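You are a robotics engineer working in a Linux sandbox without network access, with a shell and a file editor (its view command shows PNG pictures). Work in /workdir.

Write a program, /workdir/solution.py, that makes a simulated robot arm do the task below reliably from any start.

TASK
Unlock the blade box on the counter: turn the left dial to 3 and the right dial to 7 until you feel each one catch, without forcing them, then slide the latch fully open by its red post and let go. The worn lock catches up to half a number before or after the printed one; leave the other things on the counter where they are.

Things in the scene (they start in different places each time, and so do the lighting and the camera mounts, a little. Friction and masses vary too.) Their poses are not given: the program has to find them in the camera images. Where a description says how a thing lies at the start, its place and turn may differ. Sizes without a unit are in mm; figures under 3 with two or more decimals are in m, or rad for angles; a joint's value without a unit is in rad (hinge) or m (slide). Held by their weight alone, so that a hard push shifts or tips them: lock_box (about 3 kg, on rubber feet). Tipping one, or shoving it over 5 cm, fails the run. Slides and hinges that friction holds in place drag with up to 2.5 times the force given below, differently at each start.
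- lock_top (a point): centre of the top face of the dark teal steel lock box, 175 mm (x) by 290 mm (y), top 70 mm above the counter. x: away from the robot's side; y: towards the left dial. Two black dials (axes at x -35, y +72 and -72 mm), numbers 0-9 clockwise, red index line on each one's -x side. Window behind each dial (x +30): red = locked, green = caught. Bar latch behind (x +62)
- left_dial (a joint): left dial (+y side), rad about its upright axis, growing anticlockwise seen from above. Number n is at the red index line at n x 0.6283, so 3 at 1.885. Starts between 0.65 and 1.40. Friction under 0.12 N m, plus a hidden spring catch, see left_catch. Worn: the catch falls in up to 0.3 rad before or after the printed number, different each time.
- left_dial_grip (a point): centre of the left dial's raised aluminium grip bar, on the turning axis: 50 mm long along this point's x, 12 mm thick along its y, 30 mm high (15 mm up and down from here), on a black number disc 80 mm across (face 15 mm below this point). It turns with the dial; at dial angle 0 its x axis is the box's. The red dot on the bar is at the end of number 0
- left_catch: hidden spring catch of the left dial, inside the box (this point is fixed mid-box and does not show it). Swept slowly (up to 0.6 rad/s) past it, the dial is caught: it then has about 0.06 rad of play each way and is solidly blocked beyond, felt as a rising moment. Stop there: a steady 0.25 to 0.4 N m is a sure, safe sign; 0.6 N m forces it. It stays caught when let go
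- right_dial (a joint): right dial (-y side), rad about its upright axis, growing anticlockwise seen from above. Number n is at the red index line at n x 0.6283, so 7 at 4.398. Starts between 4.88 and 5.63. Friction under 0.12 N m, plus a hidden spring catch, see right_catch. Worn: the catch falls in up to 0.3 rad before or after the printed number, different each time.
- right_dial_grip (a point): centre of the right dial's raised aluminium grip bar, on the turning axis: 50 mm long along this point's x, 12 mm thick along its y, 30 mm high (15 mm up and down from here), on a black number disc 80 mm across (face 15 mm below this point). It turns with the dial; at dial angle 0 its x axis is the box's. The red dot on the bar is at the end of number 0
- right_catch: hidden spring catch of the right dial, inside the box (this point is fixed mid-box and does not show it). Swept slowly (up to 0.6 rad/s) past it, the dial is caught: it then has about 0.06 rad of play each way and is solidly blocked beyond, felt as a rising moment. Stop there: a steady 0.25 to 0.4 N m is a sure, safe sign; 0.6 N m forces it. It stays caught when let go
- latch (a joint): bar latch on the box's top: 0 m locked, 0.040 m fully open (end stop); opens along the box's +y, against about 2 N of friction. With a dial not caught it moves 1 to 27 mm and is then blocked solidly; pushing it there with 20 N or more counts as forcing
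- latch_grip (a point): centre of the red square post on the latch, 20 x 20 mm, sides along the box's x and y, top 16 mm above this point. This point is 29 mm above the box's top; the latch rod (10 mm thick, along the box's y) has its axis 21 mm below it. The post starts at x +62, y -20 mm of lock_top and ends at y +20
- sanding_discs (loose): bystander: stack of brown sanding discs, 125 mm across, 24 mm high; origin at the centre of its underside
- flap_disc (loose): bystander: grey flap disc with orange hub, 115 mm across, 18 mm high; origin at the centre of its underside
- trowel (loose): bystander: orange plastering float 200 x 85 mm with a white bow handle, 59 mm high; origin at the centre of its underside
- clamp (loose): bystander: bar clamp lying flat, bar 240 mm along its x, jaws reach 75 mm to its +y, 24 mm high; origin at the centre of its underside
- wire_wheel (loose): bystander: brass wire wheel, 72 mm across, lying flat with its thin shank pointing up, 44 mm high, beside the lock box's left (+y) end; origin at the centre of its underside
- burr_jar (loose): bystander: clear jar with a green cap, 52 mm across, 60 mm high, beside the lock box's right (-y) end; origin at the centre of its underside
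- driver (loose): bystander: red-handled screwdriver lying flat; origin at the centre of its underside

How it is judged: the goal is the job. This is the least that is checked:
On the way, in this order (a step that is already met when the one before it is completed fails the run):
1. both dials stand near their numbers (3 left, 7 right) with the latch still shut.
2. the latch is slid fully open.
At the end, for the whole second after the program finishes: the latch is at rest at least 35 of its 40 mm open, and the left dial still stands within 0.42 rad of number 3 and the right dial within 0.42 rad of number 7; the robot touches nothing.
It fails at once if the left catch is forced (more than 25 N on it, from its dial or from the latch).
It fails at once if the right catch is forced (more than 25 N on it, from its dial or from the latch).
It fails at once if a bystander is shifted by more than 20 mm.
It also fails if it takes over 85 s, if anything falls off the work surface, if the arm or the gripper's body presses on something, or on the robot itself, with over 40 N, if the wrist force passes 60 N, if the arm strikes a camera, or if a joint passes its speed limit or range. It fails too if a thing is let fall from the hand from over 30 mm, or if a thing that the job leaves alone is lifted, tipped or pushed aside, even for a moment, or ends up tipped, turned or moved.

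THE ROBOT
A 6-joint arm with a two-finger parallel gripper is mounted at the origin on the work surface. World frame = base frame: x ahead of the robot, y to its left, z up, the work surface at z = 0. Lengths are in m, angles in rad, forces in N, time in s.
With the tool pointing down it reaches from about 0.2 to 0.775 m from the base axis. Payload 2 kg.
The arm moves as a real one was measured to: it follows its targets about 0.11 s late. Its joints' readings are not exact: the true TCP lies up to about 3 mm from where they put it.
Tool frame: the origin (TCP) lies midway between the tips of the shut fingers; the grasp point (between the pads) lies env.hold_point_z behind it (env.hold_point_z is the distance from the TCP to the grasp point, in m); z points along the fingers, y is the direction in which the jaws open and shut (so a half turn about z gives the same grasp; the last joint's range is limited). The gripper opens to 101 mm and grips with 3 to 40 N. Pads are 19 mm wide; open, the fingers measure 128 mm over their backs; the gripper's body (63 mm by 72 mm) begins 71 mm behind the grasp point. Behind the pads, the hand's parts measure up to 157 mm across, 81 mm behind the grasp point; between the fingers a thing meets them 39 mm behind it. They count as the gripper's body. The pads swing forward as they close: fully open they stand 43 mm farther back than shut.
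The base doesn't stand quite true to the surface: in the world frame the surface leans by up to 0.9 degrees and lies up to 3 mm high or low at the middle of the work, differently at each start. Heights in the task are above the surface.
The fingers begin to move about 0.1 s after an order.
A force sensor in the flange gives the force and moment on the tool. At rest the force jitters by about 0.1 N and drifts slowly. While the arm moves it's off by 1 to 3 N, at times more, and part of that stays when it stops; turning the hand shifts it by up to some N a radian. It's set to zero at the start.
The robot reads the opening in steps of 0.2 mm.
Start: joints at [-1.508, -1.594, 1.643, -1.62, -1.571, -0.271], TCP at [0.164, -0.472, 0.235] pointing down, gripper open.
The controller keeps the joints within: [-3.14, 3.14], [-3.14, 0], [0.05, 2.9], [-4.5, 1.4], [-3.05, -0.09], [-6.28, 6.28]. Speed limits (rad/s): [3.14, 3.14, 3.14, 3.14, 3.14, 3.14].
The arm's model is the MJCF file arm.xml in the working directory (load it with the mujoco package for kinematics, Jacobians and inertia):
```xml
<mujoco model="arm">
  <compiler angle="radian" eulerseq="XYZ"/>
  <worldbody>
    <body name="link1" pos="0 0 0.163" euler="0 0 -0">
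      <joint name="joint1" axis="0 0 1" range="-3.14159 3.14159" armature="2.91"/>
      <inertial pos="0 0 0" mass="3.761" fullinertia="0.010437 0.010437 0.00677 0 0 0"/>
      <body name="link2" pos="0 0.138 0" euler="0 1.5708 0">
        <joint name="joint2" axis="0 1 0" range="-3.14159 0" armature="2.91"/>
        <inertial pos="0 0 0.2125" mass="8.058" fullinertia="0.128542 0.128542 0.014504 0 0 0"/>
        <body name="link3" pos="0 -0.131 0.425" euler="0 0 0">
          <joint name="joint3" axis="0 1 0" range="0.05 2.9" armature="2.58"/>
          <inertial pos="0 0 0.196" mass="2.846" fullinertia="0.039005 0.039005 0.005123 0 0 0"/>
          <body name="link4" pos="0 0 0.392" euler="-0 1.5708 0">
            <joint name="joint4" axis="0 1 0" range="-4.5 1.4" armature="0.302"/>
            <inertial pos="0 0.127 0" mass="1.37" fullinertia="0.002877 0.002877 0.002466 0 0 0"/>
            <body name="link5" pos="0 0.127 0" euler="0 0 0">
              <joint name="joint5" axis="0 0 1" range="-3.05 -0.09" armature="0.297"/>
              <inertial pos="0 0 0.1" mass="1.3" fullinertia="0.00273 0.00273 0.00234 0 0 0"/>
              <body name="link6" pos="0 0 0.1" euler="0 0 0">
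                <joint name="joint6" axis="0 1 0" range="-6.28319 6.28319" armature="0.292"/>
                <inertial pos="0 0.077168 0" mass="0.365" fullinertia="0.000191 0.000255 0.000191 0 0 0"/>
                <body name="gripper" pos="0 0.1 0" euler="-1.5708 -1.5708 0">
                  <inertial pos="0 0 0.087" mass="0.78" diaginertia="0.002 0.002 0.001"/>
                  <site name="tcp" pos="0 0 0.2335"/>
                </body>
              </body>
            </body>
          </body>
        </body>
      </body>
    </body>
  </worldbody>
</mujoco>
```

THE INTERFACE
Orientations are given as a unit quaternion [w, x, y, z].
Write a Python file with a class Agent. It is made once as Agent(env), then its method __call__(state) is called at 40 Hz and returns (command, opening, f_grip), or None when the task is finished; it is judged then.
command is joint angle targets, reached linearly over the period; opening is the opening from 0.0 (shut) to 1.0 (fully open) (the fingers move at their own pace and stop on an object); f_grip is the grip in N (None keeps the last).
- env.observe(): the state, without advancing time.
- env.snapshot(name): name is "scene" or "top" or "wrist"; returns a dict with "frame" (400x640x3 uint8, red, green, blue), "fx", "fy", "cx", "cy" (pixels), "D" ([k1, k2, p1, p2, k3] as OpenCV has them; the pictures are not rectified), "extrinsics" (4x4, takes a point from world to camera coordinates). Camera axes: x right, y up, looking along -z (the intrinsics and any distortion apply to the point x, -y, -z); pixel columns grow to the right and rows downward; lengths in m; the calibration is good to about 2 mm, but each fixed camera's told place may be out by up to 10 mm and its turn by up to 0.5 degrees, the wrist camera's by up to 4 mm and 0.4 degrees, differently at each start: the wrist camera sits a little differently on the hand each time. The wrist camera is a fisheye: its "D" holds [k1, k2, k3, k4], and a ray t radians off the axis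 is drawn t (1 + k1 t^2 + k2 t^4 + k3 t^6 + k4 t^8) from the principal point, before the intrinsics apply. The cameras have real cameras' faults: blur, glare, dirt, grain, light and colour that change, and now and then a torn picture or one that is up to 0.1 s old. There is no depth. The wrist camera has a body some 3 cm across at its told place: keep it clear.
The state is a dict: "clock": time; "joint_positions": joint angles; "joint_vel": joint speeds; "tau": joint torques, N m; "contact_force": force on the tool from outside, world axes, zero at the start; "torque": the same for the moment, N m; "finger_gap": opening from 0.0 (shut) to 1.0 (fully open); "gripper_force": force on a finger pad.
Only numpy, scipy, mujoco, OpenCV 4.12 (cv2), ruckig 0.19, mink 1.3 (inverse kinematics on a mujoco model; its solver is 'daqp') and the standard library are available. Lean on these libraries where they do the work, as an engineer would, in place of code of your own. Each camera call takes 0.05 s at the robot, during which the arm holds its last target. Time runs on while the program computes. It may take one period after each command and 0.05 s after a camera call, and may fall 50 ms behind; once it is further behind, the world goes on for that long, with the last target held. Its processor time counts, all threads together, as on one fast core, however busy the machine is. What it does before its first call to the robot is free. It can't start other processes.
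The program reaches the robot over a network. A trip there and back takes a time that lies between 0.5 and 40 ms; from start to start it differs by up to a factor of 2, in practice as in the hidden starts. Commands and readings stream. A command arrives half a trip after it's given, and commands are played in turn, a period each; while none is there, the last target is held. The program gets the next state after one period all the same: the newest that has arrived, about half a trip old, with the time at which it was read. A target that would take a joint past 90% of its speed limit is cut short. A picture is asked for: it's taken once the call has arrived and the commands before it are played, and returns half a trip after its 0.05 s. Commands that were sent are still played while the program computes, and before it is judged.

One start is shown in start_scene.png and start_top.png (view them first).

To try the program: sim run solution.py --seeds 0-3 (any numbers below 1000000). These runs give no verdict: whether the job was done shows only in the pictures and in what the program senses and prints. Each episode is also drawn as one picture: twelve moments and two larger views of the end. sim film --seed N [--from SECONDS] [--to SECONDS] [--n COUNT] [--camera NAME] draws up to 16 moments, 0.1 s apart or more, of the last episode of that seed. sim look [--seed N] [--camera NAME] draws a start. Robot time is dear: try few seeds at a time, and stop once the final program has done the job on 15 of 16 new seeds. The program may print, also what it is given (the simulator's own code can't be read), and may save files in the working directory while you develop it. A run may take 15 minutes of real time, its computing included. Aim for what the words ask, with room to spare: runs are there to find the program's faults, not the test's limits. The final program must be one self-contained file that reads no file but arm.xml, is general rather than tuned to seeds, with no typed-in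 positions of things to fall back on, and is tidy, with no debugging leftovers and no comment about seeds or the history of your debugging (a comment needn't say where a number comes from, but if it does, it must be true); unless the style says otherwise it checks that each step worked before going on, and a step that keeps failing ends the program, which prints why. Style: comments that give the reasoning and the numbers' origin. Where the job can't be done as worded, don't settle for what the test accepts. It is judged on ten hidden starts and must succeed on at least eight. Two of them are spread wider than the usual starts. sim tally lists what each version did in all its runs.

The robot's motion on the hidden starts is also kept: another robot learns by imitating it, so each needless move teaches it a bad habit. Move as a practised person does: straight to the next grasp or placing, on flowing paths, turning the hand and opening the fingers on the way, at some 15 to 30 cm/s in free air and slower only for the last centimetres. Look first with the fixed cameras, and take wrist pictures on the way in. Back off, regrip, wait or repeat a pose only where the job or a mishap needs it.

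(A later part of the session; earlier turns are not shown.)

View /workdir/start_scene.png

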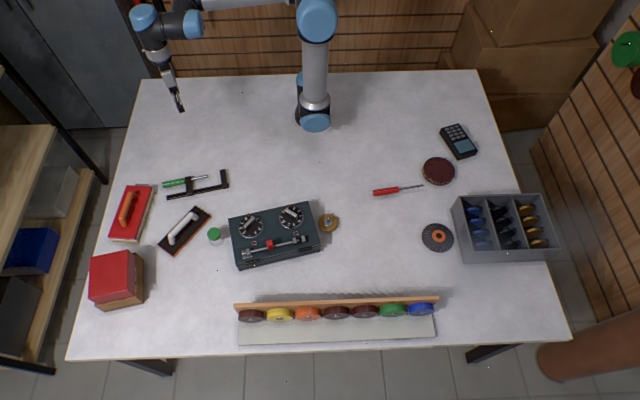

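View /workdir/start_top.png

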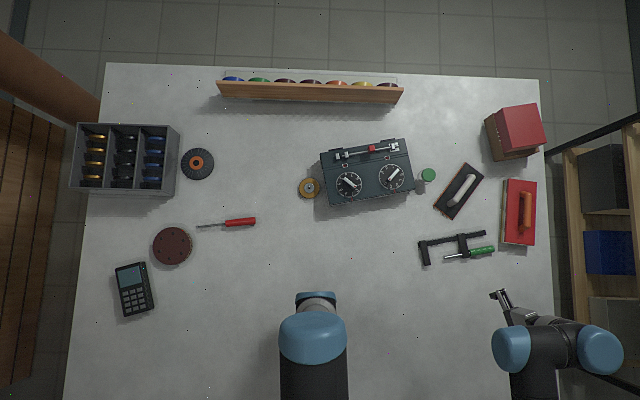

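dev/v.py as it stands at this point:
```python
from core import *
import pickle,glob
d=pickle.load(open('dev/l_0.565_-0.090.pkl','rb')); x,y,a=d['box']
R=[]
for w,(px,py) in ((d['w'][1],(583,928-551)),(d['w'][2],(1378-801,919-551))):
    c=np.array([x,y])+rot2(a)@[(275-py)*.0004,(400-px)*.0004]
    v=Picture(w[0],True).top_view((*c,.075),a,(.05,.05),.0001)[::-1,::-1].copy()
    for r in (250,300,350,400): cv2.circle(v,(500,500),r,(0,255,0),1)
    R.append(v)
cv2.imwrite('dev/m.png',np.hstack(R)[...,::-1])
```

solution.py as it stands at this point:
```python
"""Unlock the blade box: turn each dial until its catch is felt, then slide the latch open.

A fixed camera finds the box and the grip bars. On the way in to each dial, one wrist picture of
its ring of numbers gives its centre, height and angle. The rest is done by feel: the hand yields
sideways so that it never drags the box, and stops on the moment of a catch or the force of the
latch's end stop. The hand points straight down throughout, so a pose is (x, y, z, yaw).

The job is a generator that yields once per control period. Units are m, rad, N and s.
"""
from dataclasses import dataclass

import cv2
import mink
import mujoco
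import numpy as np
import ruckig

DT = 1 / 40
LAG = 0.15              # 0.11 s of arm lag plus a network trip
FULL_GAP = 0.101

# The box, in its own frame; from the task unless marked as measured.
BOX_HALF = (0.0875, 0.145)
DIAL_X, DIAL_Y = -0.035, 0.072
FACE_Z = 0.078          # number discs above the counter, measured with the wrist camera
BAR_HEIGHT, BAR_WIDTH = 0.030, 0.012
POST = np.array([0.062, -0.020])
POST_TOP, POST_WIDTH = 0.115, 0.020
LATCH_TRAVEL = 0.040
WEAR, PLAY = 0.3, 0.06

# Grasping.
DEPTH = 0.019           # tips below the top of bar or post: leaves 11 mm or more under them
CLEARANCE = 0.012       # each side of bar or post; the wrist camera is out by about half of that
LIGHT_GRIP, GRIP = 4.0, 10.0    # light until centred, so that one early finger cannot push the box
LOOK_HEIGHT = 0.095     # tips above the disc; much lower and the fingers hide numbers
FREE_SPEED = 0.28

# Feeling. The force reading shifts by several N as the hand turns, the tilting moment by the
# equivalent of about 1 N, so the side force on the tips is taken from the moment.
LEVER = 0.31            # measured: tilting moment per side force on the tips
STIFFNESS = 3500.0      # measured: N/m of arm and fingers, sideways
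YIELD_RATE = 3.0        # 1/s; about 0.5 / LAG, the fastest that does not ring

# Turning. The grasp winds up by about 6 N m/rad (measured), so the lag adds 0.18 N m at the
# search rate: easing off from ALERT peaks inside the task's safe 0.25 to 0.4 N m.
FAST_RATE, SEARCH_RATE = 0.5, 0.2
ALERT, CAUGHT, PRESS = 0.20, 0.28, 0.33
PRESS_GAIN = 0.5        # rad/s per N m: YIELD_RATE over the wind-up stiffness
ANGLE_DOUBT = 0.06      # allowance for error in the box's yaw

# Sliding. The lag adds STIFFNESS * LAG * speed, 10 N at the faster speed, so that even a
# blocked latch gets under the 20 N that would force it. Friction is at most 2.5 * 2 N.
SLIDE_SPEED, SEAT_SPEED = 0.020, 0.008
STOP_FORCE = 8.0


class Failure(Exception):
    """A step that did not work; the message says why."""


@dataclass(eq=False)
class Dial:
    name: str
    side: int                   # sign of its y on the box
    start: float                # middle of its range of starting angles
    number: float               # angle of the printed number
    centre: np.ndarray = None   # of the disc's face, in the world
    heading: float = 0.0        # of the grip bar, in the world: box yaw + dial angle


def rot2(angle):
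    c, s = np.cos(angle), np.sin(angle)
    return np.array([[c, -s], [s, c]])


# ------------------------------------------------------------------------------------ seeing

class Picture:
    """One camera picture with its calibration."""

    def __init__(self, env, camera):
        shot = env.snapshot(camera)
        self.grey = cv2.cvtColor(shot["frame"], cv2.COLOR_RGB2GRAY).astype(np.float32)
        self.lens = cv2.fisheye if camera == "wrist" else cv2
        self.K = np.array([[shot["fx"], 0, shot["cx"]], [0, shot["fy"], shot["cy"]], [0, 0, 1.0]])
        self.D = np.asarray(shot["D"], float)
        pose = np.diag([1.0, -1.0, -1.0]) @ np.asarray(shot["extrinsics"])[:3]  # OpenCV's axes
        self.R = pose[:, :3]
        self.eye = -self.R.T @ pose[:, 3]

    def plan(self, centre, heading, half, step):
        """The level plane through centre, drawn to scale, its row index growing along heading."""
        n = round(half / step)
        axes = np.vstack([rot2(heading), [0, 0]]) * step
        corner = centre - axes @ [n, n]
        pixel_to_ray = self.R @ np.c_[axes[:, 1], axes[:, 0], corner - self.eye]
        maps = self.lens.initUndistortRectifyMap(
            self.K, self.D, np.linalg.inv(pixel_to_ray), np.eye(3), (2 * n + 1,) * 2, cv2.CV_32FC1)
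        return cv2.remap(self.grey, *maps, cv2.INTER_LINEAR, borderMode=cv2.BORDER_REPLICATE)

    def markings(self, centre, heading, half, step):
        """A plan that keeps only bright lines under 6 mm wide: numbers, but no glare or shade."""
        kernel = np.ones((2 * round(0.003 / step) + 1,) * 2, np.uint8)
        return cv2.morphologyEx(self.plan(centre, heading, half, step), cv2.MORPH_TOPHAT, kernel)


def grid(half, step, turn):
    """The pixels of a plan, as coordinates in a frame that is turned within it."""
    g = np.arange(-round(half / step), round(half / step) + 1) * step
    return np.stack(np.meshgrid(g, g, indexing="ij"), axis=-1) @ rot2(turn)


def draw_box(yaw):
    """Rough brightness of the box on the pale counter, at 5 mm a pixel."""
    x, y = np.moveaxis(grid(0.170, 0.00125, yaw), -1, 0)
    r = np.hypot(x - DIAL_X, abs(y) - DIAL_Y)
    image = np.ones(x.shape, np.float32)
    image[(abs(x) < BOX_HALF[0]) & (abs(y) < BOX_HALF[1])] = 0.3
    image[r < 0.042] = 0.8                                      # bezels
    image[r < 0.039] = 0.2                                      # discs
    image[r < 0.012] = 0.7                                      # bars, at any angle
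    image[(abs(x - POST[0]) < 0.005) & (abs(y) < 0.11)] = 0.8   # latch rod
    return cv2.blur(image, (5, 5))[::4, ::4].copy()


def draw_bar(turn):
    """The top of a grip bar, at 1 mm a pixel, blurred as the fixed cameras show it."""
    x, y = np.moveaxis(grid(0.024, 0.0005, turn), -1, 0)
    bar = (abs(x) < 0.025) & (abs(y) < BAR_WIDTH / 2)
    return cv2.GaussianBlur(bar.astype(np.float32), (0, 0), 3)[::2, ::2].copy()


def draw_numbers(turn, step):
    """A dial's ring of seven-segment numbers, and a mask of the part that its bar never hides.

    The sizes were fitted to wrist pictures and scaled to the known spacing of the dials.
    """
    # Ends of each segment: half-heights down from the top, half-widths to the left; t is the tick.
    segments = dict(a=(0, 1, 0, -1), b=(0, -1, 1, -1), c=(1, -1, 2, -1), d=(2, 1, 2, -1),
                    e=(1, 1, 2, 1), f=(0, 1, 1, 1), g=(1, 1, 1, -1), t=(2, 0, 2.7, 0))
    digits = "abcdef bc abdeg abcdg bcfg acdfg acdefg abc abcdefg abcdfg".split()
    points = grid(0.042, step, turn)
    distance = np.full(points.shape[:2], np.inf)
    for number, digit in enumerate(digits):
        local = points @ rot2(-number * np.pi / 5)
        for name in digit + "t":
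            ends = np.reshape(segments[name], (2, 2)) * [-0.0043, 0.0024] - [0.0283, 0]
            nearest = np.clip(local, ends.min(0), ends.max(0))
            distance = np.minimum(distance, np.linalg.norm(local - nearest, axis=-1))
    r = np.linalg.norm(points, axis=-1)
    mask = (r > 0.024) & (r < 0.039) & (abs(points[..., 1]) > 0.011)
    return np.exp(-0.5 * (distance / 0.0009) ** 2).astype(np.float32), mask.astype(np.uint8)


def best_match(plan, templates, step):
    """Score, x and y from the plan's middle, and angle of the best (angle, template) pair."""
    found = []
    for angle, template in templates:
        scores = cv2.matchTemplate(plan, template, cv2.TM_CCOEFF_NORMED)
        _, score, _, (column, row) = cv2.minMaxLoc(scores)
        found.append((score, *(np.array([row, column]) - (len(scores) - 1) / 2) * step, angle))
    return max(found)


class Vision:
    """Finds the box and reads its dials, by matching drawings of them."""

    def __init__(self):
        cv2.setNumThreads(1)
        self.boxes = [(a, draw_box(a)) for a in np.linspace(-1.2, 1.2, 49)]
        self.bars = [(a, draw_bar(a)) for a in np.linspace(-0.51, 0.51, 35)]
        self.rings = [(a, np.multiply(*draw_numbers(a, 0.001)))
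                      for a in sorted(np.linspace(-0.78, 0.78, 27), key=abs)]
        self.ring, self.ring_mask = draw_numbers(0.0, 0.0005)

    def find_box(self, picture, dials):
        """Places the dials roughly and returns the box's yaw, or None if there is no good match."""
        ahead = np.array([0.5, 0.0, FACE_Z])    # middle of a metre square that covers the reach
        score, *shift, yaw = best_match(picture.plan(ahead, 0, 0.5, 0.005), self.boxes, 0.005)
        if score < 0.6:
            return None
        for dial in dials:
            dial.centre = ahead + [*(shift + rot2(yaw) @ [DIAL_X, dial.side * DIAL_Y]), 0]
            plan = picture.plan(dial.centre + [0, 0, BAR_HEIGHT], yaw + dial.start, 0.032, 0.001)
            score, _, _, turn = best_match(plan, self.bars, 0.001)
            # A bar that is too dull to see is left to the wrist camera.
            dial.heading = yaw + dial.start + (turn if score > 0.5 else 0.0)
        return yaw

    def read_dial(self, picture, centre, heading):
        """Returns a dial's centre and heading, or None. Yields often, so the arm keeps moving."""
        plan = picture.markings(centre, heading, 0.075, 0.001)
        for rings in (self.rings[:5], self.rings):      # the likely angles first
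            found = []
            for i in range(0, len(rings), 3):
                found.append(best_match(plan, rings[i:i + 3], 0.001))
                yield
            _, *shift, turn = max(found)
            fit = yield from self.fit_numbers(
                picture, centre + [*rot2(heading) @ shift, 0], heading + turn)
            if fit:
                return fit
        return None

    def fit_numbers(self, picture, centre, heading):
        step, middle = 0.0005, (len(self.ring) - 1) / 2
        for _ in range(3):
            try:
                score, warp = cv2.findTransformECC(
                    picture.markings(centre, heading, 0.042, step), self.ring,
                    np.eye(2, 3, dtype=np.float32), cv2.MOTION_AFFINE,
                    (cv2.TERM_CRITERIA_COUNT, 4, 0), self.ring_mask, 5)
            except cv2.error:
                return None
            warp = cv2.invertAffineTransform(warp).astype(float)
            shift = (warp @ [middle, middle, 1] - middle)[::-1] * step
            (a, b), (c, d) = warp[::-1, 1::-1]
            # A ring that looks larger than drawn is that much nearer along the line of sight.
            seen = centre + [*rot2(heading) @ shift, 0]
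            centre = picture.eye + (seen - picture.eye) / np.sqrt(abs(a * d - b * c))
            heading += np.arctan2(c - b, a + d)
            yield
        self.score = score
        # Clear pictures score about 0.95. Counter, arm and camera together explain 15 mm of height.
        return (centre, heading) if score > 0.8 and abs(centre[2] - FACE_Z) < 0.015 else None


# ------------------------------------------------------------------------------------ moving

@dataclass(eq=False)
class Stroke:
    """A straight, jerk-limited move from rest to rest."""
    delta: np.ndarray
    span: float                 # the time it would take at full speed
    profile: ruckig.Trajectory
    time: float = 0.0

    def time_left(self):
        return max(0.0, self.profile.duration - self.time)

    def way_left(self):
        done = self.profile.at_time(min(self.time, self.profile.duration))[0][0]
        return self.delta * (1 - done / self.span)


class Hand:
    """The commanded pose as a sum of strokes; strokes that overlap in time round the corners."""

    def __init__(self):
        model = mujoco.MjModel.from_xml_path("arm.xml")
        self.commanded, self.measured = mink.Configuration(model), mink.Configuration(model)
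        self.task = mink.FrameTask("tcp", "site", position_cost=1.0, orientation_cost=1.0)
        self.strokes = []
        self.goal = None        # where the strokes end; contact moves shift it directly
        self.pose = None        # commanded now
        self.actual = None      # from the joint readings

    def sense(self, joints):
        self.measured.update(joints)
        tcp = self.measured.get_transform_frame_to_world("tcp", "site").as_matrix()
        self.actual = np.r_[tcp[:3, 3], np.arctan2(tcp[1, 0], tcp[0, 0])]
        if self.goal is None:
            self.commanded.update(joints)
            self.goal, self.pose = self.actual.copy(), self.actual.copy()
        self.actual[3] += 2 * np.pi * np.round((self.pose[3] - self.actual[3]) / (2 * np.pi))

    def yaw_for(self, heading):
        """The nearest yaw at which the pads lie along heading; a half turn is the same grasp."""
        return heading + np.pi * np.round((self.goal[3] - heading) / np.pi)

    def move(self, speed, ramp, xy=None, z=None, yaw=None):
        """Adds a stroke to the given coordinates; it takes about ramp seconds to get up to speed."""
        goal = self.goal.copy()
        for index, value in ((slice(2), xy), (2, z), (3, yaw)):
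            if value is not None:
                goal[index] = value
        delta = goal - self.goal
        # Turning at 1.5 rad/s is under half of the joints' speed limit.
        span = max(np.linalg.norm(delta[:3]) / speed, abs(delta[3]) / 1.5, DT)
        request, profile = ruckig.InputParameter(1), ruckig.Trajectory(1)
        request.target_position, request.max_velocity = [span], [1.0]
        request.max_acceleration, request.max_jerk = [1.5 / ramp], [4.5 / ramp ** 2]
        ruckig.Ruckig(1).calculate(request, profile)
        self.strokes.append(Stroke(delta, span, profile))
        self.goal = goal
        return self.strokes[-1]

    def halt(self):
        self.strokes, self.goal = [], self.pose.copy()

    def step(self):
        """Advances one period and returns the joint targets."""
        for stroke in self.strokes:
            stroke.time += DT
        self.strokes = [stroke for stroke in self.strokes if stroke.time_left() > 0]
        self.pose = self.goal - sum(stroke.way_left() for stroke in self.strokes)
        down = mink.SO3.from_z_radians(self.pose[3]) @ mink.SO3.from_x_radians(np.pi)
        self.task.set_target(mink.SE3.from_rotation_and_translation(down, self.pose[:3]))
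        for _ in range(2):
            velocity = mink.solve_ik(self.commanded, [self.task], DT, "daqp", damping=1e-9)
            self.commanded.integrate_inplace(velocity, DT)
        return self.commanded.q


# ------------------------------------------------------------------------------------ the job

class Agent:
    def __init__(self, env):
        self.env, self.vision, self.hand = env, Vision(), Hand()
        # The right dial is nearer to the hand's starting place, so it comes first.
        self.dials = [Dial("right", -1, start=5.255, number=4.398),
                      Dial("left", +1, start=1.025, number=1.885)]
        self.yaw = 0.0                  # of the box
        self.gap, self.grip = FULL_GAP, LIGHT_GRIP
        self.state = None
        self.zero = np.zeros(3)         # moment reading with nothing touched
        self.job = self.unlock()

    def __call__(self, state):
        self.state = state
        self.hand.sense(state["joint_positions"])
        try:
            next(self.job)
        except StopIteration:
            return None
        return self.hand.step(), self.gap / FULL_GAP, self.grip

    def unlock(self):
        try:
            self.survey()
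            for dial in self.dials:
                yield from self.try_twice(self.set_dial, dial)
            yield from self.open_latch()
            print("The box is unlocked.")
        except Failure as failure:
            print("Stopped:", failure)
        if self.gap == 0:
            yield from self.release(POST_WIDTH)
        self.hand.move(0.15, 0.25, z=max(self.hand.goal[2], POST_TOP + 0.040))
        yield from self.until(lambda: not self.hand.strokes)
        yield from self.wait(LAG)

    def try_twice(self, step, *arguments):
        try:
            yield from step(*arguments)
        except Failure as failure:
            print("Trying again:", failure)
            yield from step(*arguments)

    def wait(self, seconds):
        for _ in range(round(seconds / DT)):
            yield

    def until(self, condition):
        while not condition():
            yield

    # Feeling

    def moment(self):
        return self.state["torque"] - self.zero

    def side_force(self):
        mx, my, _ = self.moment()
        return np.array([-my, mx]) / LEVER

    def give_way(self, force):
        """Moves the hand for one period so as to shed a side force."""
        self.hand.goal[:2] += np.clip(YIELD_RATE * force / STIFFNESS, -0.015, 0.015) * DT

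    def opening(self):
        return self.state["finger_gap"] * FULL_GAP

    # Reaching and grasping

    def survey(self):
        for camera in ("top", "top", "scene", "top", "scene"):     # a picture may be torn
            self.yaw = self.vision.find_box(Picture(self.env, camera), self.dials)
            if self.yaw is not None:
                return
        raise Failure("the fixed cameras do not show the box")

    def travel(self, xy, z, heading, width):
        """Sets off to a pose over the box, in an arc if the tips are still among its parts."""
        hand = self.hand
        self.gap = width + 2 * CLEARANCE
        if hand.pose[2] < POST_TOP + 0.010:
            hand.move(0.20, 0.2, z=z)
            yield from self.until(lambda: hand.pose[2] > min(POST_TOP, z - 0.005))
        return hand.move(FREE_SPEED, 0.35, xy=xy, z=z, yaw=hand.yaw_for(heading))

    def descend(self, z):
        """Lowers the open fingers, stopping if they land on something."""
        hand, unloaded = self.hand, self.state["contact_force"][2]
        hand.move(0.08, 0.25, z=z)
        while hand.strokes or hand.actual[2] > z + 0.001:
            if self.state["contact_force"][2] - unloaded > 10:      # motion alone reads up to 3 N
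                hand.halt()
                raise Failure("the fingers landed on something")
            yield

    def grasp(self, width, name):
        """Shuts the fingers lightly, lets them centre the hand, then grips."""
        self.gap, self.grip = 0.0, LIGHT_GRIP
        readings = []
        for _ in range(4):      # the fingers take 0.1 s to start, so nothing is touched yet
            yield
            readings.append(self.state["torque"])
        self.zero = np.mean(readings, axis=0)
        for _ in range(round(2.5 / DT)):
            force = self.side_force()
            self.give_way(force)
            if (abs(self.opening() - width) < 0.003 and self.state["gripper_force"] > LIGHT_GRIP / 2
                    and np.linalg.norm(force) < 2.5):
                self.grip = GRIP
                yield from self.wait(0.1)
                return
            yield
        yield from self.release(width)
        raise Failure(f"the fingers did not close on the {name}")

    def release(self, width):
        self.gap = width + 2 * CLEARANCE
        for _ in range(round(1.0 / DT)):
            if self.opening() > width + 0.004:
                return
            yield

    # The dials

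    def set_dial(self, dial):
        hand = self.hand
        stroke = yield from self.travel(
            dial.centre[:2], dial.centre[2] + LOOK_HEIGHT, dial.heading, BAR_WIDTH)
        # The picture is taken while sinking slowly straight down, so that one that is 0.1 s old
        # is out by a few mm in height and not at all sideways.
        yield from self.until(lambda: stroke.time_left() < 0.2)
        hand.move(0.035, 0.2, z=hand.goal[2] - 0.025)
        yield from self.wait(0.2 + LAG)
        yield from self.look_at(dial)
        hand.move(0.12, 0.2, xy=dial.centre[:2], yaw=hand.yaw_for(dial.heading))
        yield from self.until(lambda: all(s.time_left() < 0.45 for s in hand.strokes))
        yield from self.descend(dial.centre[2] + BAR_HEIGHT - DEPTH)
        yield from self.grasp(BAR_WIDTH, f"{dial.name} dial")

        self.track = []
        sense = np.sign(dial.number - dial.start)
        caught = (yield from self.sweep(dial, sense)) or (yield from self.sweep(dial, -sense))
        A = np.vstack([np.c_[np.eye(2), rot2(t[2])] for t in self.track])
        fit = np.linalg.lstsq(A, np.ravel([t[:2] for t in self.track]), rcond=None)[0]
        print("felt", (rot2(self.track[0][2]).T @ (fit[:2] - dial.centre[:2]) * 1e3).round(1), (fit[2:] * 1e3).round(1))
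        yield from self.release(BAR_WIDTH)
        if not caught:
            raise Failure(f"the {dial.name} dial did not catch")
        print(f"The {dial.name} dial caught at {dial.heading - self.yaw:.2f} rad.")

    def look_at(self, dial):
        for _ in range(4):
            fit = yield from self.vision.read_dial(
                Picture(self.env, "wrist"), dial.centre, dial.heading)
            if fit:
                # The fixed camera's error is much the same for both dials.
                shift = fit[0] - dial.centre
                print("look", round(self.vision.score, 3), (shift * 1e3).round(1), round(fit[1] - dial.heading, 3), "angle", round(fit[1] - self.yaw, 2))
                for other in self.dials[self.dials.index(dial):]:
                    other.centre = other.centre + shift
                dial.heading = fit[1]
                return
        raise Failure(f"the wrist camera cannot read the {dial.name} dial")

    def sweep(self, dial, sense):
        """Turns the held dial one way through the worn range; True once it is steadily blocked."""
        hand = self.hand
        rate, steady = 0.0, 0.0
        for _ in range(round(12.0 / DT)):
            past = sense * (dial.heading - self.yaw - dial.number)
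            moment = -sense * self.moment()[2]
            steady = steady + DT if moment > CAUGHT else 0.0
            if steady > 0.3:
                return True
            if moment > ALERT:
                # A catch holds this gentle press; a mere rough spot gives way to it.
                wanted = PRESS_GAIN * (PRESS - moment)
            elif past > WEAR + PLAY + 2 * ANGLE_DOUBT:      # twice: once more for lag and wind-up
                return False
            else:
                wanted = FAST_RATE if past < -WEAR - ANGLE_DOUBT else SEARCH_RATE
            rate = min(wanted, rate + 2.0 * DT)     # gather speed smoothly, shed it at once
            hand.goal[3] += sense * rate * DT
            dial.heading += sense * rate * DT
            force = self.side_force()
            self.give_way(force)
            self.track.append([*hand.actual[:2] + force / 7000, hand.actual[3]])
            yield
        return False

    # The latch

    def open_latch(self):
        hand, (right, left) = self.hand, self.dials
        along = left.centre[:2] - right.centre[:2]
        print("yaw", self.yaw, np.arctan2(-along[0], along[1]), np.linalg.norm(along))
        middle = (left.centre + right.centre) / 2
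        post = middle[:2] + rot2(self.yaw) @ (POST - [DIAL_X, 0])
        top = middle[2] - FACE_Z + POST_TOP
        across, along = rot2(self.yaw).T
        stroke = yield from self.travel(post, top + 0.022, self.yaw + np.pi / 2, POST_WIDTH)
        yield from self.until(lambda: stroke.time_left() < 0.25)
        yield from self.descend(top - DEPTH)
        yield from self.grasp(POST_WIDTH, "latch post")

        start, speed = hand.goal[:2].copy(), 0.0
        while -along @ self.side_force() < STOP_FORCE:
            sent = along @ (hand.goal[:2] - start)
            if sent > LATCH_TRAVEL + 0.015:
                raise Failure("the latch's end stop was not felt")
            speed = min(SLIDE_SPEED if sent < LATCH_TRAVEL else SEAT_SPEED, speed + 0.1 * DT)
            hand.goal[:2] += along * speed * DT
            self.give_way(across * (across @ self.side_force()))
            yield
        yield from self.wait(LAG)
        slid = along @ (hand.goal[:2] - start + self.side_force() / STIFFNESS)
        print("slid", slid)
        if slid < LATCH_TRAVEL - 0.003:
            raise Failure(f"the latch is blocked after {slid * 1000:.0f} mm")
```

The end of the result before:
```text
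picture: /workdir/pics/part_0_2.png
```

```bash
cd /workdir; python - <<'E'
s=open('solution.py').read()
def rep(a,b):
    global s
    assert s.count(a)==1,a
    s=s.replace(a,b)
rep('''        self.score = score
''','')
rep('''# Turning. The grasp winds up by about 6 N m/rad (measured), so the lag adds 0.18 N m at the
# search rate: easing off from ALERT peaks inside the task's safe 0.25 to 0.4 N m.
FAST_RATE, SEARCH_RATE = 0.5, 0.2
ALERT, CAUGHT, PRESS = 0.20, 0.28, 0.33
''','''# Turning. The grasp winds up by about 6 N m/rad, and at the search rate the moment rises some
# 0.14 N m more after easing off (both measured), so it peaks in the task's safe 0.25 to 0.4 N m.
FAST_RATE, SEARCH_RATE = 0.5, 0.2       # the catch needs 0.6 rad/s or less
ALERT = (0.20, 0.26)    # ease off here: the higher, the more the dial drags
CAUGHT, PRESS = 0.30, 0.34              # rough spots measured up to 0.24 N m
''')
rep("SLIDE_SPEED, SEAT_SPEED = 0.020, 0.008","SLIDE_SPEED, SEAT_SPEED = 0.020, 0.006")
rep('''        self.job = self.unlock()
''','''        self.aim = 0.0                  # the wrist camera's error across the jaws, as felt
        self.job = self.unlock()
''')
rep('''            hand.move(0.20, 0.2, z=z)
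            yield from self.until(lambda: hand.pose[2] > min(POST_TOP, z - 0.005))
''','''            # The sideways stroke starts so softly that the tips are out before it has used up
            # their clearance.
            half_out = min(hand.pose[2] + DEPTH / 2, z - 0.005)
            hand.move(0.20, 0.2, z=z)
            yield from self.until(lambda: hand.pose[2] > half_out)
''')
a=s.index("        hand.move(0.12, 0.2, xy=dial.centre[:2]"); b=s.index("        yield from self.release(BAR_WIDTH)\n        if not caught")
s=s[:a]+'''        yaw = hand.yaw_for(dial.heading)
        across = rot2(yaw)[:, 1]
        hand.move(0.12, 0.2, xy=dial.centre[:2] + self.aim * across, yaw=yaw)
        # The tips take over 0.45 s to come down to the bar; the correction is over by then.
        yield from self.until(lambda: all(s.time_left() < 0.45 for s in hand.strokes))
        yield from self.descend(dial.centre[2] + BAR_HEIGHT - DEPTH)
        yield from self.grasp(BAR_WIDTH, f"{dial.name} dial")
        self.aim = across @ (hand.goal[:2] - dial.centre[:2])

        sense = np.sign(dial.number - dial.start)
        caught = (yield from self.sweep(dial, sense)) or (yield from self.sweep(dial, -sense))
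        dial.centre[:2] = hand.goal[:2]     # the yielding hand knows it better than the camera
'''+s[b:]
a=s.index('                print("look"'); b=s.index("                for other in")
s=s[:a]+s[b:]
rep('''        rate, steady = 0.0, 0.0
        for _ in range(round(12.0 / DT)):''','''        rate = steady = drag = 0.0
        for _ in range(round(20.0 / DT)):''')
rep('''            if moment > ALERT:
''','''            drag += (moment - drag) * DT / 0.7      # too slow an average to follow a block
            if moment > np.clip(drag + 0.06, *ALERT):
''')
rep("WEAR + PLAY + 2 * ANGLE_DOUBT:      # twice: once more for lag and wind-up","WEAR + PLAY + ANGLE_DOUBT + 0.1:    # 0.1 rad for lag and wind-up")
rep('''            force = self.side_force()
            self.give_way(force)
            self.track.append([*hand.actual[:2] + force / 7000, hand.actual[3]])
''','''            self.give_way(self.side_force())
''')
a=s.index("        along = left.centre[:2]"); b=s.index("        stroke = yield from self.travel(post")
s=s[:a]+'''        # The two dials, seen close up and felt, place the post to a few mm without another look.
        dx, dy, _ = left.centre - right.centre
        yaw, middle = np.arctan2(-dx, dy), (left.centre + right.centre) / 2
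        post = middle[:2] + rot2(yaw) @ (POST - [DIAL_X, 0])
        top = middle[2] - FACE_Z + POST_TOP
        across, along = rot2(yaw).T
        # The jaws close across the rod, so neither finger comes down over it.
'''+s[b:]
rep("self.yaw + np.pi / 2, POST_WIDTH","yaw + np.pi / 2, POST_WIDTH")
rep('''        print("slid", slid)
        if slid < LATCH_TRAVEL - 0.003:
            raise Failure(f"the latch is blocked after {slid * 1000:.0f} mm")
''','''        if slid < LATCH_TRAVEL - 0.004:     # a locked latch stops by 27 mm
            raise Failure(f"the latch is blocked after {slid * 1000:.0f} mm")
        print(f"The latch met its end stop after {slid * 1000:.0f} mm.")
''')
rep('''            print("The box is unlocked.")
''','')
open('solution.py','w').write(s)
E
for s in $(seq 13 44); do sim look --seed $s --camera top >/dev/null; done
cat > dev/off.py <<'E'
import sys; sys.path.insert(0,'.')
from solution import *
import pickle,glob
d=pickle.load(open('dev/l_0.565_-0.090.pkl','rb'))
class E:
    def snapshot(s,n): return s.s
V=Vision(); e=E(); T=[]
for i in range(2,46):
    e.s=dict(d['top'],frame=cv2.imread(f'pics/look_{i}.png')[...,::-1].copy()); p=Picture(e,'top')
    pl=p.plan(np.array([.5,0,.078]),0,.5,.005); b=best_match(pl,V.boxes,.005)
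    D=[Dial('r',-1,5.255,0),Dial('l',1,1.025,0)]; y=V.find_box(p,D)
    c=(np.array(b[1:3])/.005+100).astype(int); pl[c[0]-20:c[0]+20,c[1]-28:c[1]+28]=np.median(pl)
    print(i,np.round(b,2),'2nd',round(best_match(pl,V.boxes,.005)[0],2),[round(x.heading-y,2) for x in D])
    ims=[]
    for x in D: ims.append(p.plan(x.centre+[0,0,.03],x.heading,.05,.001))
    T.append(np.hstack(ims))
cv2.imwrite('dev/m.png',np.vstack([np.hstack(T[i:i+4]) for i in range(0,44,4)]))
for f in glob.glob('dev/l_*.pkl'):
    d=pickle.load(open(f,'rb')); D=[Dial('r',-1,5.255,0),Dial('l',1,1.025,0)]
    e.s=d['scene']; y=V.find_box(Picture(e,'scene'),D); print(d['box'],y,D)
E
python dev/off.py
```

View /workdir/dev/m.png

```text
2 [0.85 0.11 0.1  0.1 ] 2nd 0.64 [np.float64(5.16), np.float64(0.87)]
3 [ 0.84  0.04  0.04 -0.15] 2nd 0.5 [np.float64(5.44), np.float64(1.11)]
4 [ 0.77  0.06 -0.04  0.35] 2nd 0.46 [np.float64(5.2), np.float64(0.72)]
5 [ 0.85  0.1   0.04 -0.4 ] 2nd 0.61 [np.float64(5.14), np.float64(1.02)]
6 [0.85 0.02 0.12 0.05] 2nd 0.5 [np.float64(5.14), np.float64(0.63)]
7 [ 0.89  0.12 -0.14  0.05] 2nd 0.65 [np.float64(5.34), np.float64(1.35)]
8 [ 0.72 -0.    0.14  0.  ] 2nd 0.63 [np.float64(5.52), np.float64(0.87)]
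9 [ 0.82  0.09 -0.   -0.3 ] 2nd 0.64 [np.float64(5.16), np.float64(1.3)]
10 [ 0.86  0.12 -0.14  0.35] 2nd 0.47 [np.float64(5.58), np.float64(1.23)]
11 [ 0.83  0.17  0.   -0.25] 2nd 0.64 [np.float64(4.96), np.float64(1.02)]
12 [ 0.82  0.02 -0.06 -0.55] 2nd 0.56 [np.float64(5.56), np.float64(0.72)]
13 [ 0.79 -0.02  0.01 -0.15] 2nd 0.46 [np.float64(5.04), np.float64(0.93)]
14 [0.85 0.11 0.04 0.05] 2nd 0.51 [np.float64(5.56), np.float64(0.66)]
15 [ 0.74 -0.04 -0.09 -0.25] 2nd 0.51 [np.float64(5.26), np.float64(1.02)]
16 [0.74 0.06 0.02 0.  ] 2nd 0.49 [np.float64(4.96), np.float64(1.02)]
17 [ 0.83  0.06 -0.15  0.1 ] 2nd 0.59 [np.float64(4.84), np.float64(1.08)]
18 [ 0.84  0.1  -0.08 -0.4 ] 2nd 0.56 [np.float64(5.2), np.float64(0.82)]
19 [ 0.83  0.02  0.06 -0.05] 2nd 0.62 [np.float64(5.32), np.float64(1.38)]
20 [ 0.77  0.02  0.09 -0.65] 2nd 0.42 [np.float64(5.4), np.float64(0.9)]
21 [ 0.82  0.04 -0.06  0.1 ] 2nd 0.52 [np.float64(4.96), np.float64(0.96)]
22 [ 0.68  0.12  0.06 -0.1 ] 2nd 0.43 [np.float64(5.25), np.float64(1.02)]
23 [0.76 0.08 0.04 0.4 ] 2nd 0.45 [np.float64(5.62), np.float64(1.02)]
24 [ 0.71  0.08 -0.06 -0.15] 2nd 0.49 [np.float64(5.2), np.float64(1.35)]
25 [ 0.85  0.08 -0.05 -0.25] 2nd 0.45 [np.float64(5.26), np.float64(1.02)]
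26 [ 0.7   0.02 -0.11  0.15] 2nd 0.49 [np.float64(5.25), np.float64(1.02)]
27 [ 0.81 -0.02 -0.15 -0.45] 2nd 0.6 [np.float64(5.26), np.float64(1.26)]
28 [ 0.73  0.08 -0.1   0.05] 2nd 0.66 [np.float64(5.26), np.float64(1.02)]
29 [ 0.69 -0.04  0.16  0.05] 2nd 0.58 [np.float64(5.14), np.float64(0.72)]
30 [ 0.8   0.04 -0.09  0.1 ] 2nd 0.44 [np.float64(4.89), np.float64(0.75)]
31 [0.83 0.08 0.08 0.35] 2nd 0.35 [np.float64(5.52), np.float64(1.23)]
32 [ 0.8  -0.01 -0.1  -0.2 ] 2nd 0.61 [np.float64(4.89), np.float64(1.14)]
33 [ 0.8   0.08  0.1  -0.25] 2nd 0.5 [np.float64(5.62), np.float64(1.14)]
34 [ 0.82  0.1   0.06 -0.3 ] 2nd 0.63 [np.float64(5.14), np.float64(1.06)]
35 [0.74 0.02 0.04 0.3 ] 2nd 0.45 [np.float64(5.16), np.float64(1.36)]
36 [ 0.85 -0.04  0.06  0.2 ] 2nd 0.56 [np.float64(4.89), np.float64(0.69)]
37 [0.74 0.01 0.09 0.15] 2nd 0.61 [np.float64(5.25), np.float64(1.02)]
38 [ 0.84  0.1  -0.06 -0.35] 2nd 0.45 [np.float64(5.2), np.float64(0.87)]
39 [ 0.73  0.03 -0.1   0.  ] 2nd 0.49 [np.float64(5.26), np.float64(1.02)]
40 [ 0.76  0.08  0.02 -0.45] 2nd 0.49 [np.float64(5.5), np.float64(1.08)]
41 [ 0.84  0.07  0.01 -0.5 ] 2nd 0.49 [np.float64(5.52), np.float64(1.14)]
42 [ 0.68  0.01 -0.01  0.3 ] 2nd 0.49 [np.float64(5.26), np.float64(1.02)]
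43 [ 0.63  0.11  0.05 -0.2 ] 2nd 0.46 [np.float64(5.26), np.float64(1.02)]
44 [ 0.78  0.03 -0.2   0.05] 2nd 0.54 [np.float64(5.08), np.float64(1.08)]
45 [ 0.76  0.1  -0.1   0.5 ] 2nd 0.51 [np.float64(5.46), np.float64(0.72)]
(0.55, 0.03999999999999998, np.float64(-0.0999999999999992)) -0.10000000000000009 [Dial(name='r', side=-1, start=5.255, number=0, centre=array([ 0.52798685, -0.02314613,  0.078     ]), heading=np.float64(5.154999999999999)), Dial(name='l', side=1, start=1.025, number=0, centre=array([0.54236286, 0.12013447, 0.078     ]), heading=np.float64(0.9249999999999998))]
(0.5650000000000001, -0.09000000000000002, np.float64(-0.2999999999999994)) -0.35 [Dial(name='r', side=-1, start=5.255, number=0, centre=array([ 0.52243331, -0.15063341,  0.078     ]), heading=np.float64(4.905)), Dial(name='l', side=1, start=1.025, number=0, centre=array([ 0.5718106 , -0.01536374,  0.078     ]), heading=np.float64(0.6749999999999999))]
(0.605, 0.125, np.float64(0.10000000000000098)) 1.05 [Dial(name='r', side=-1, start=5.255, number=0, centre=array([ 0.21503949, -0.11118493,  0.078     ]), heading=np.float64(6.305)), Dial(name='l', side=1, start=1.025, number=0, centre=array([ 0.09013054, -0.0395347 ,  0.078     ]), heading=np.float64(2.075))]
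[ WARN:0@16.773] global loadsave.cpp:1063 imwrite_ Unsupported depth image for selected encoder is fallbacked to CV_8U.
```

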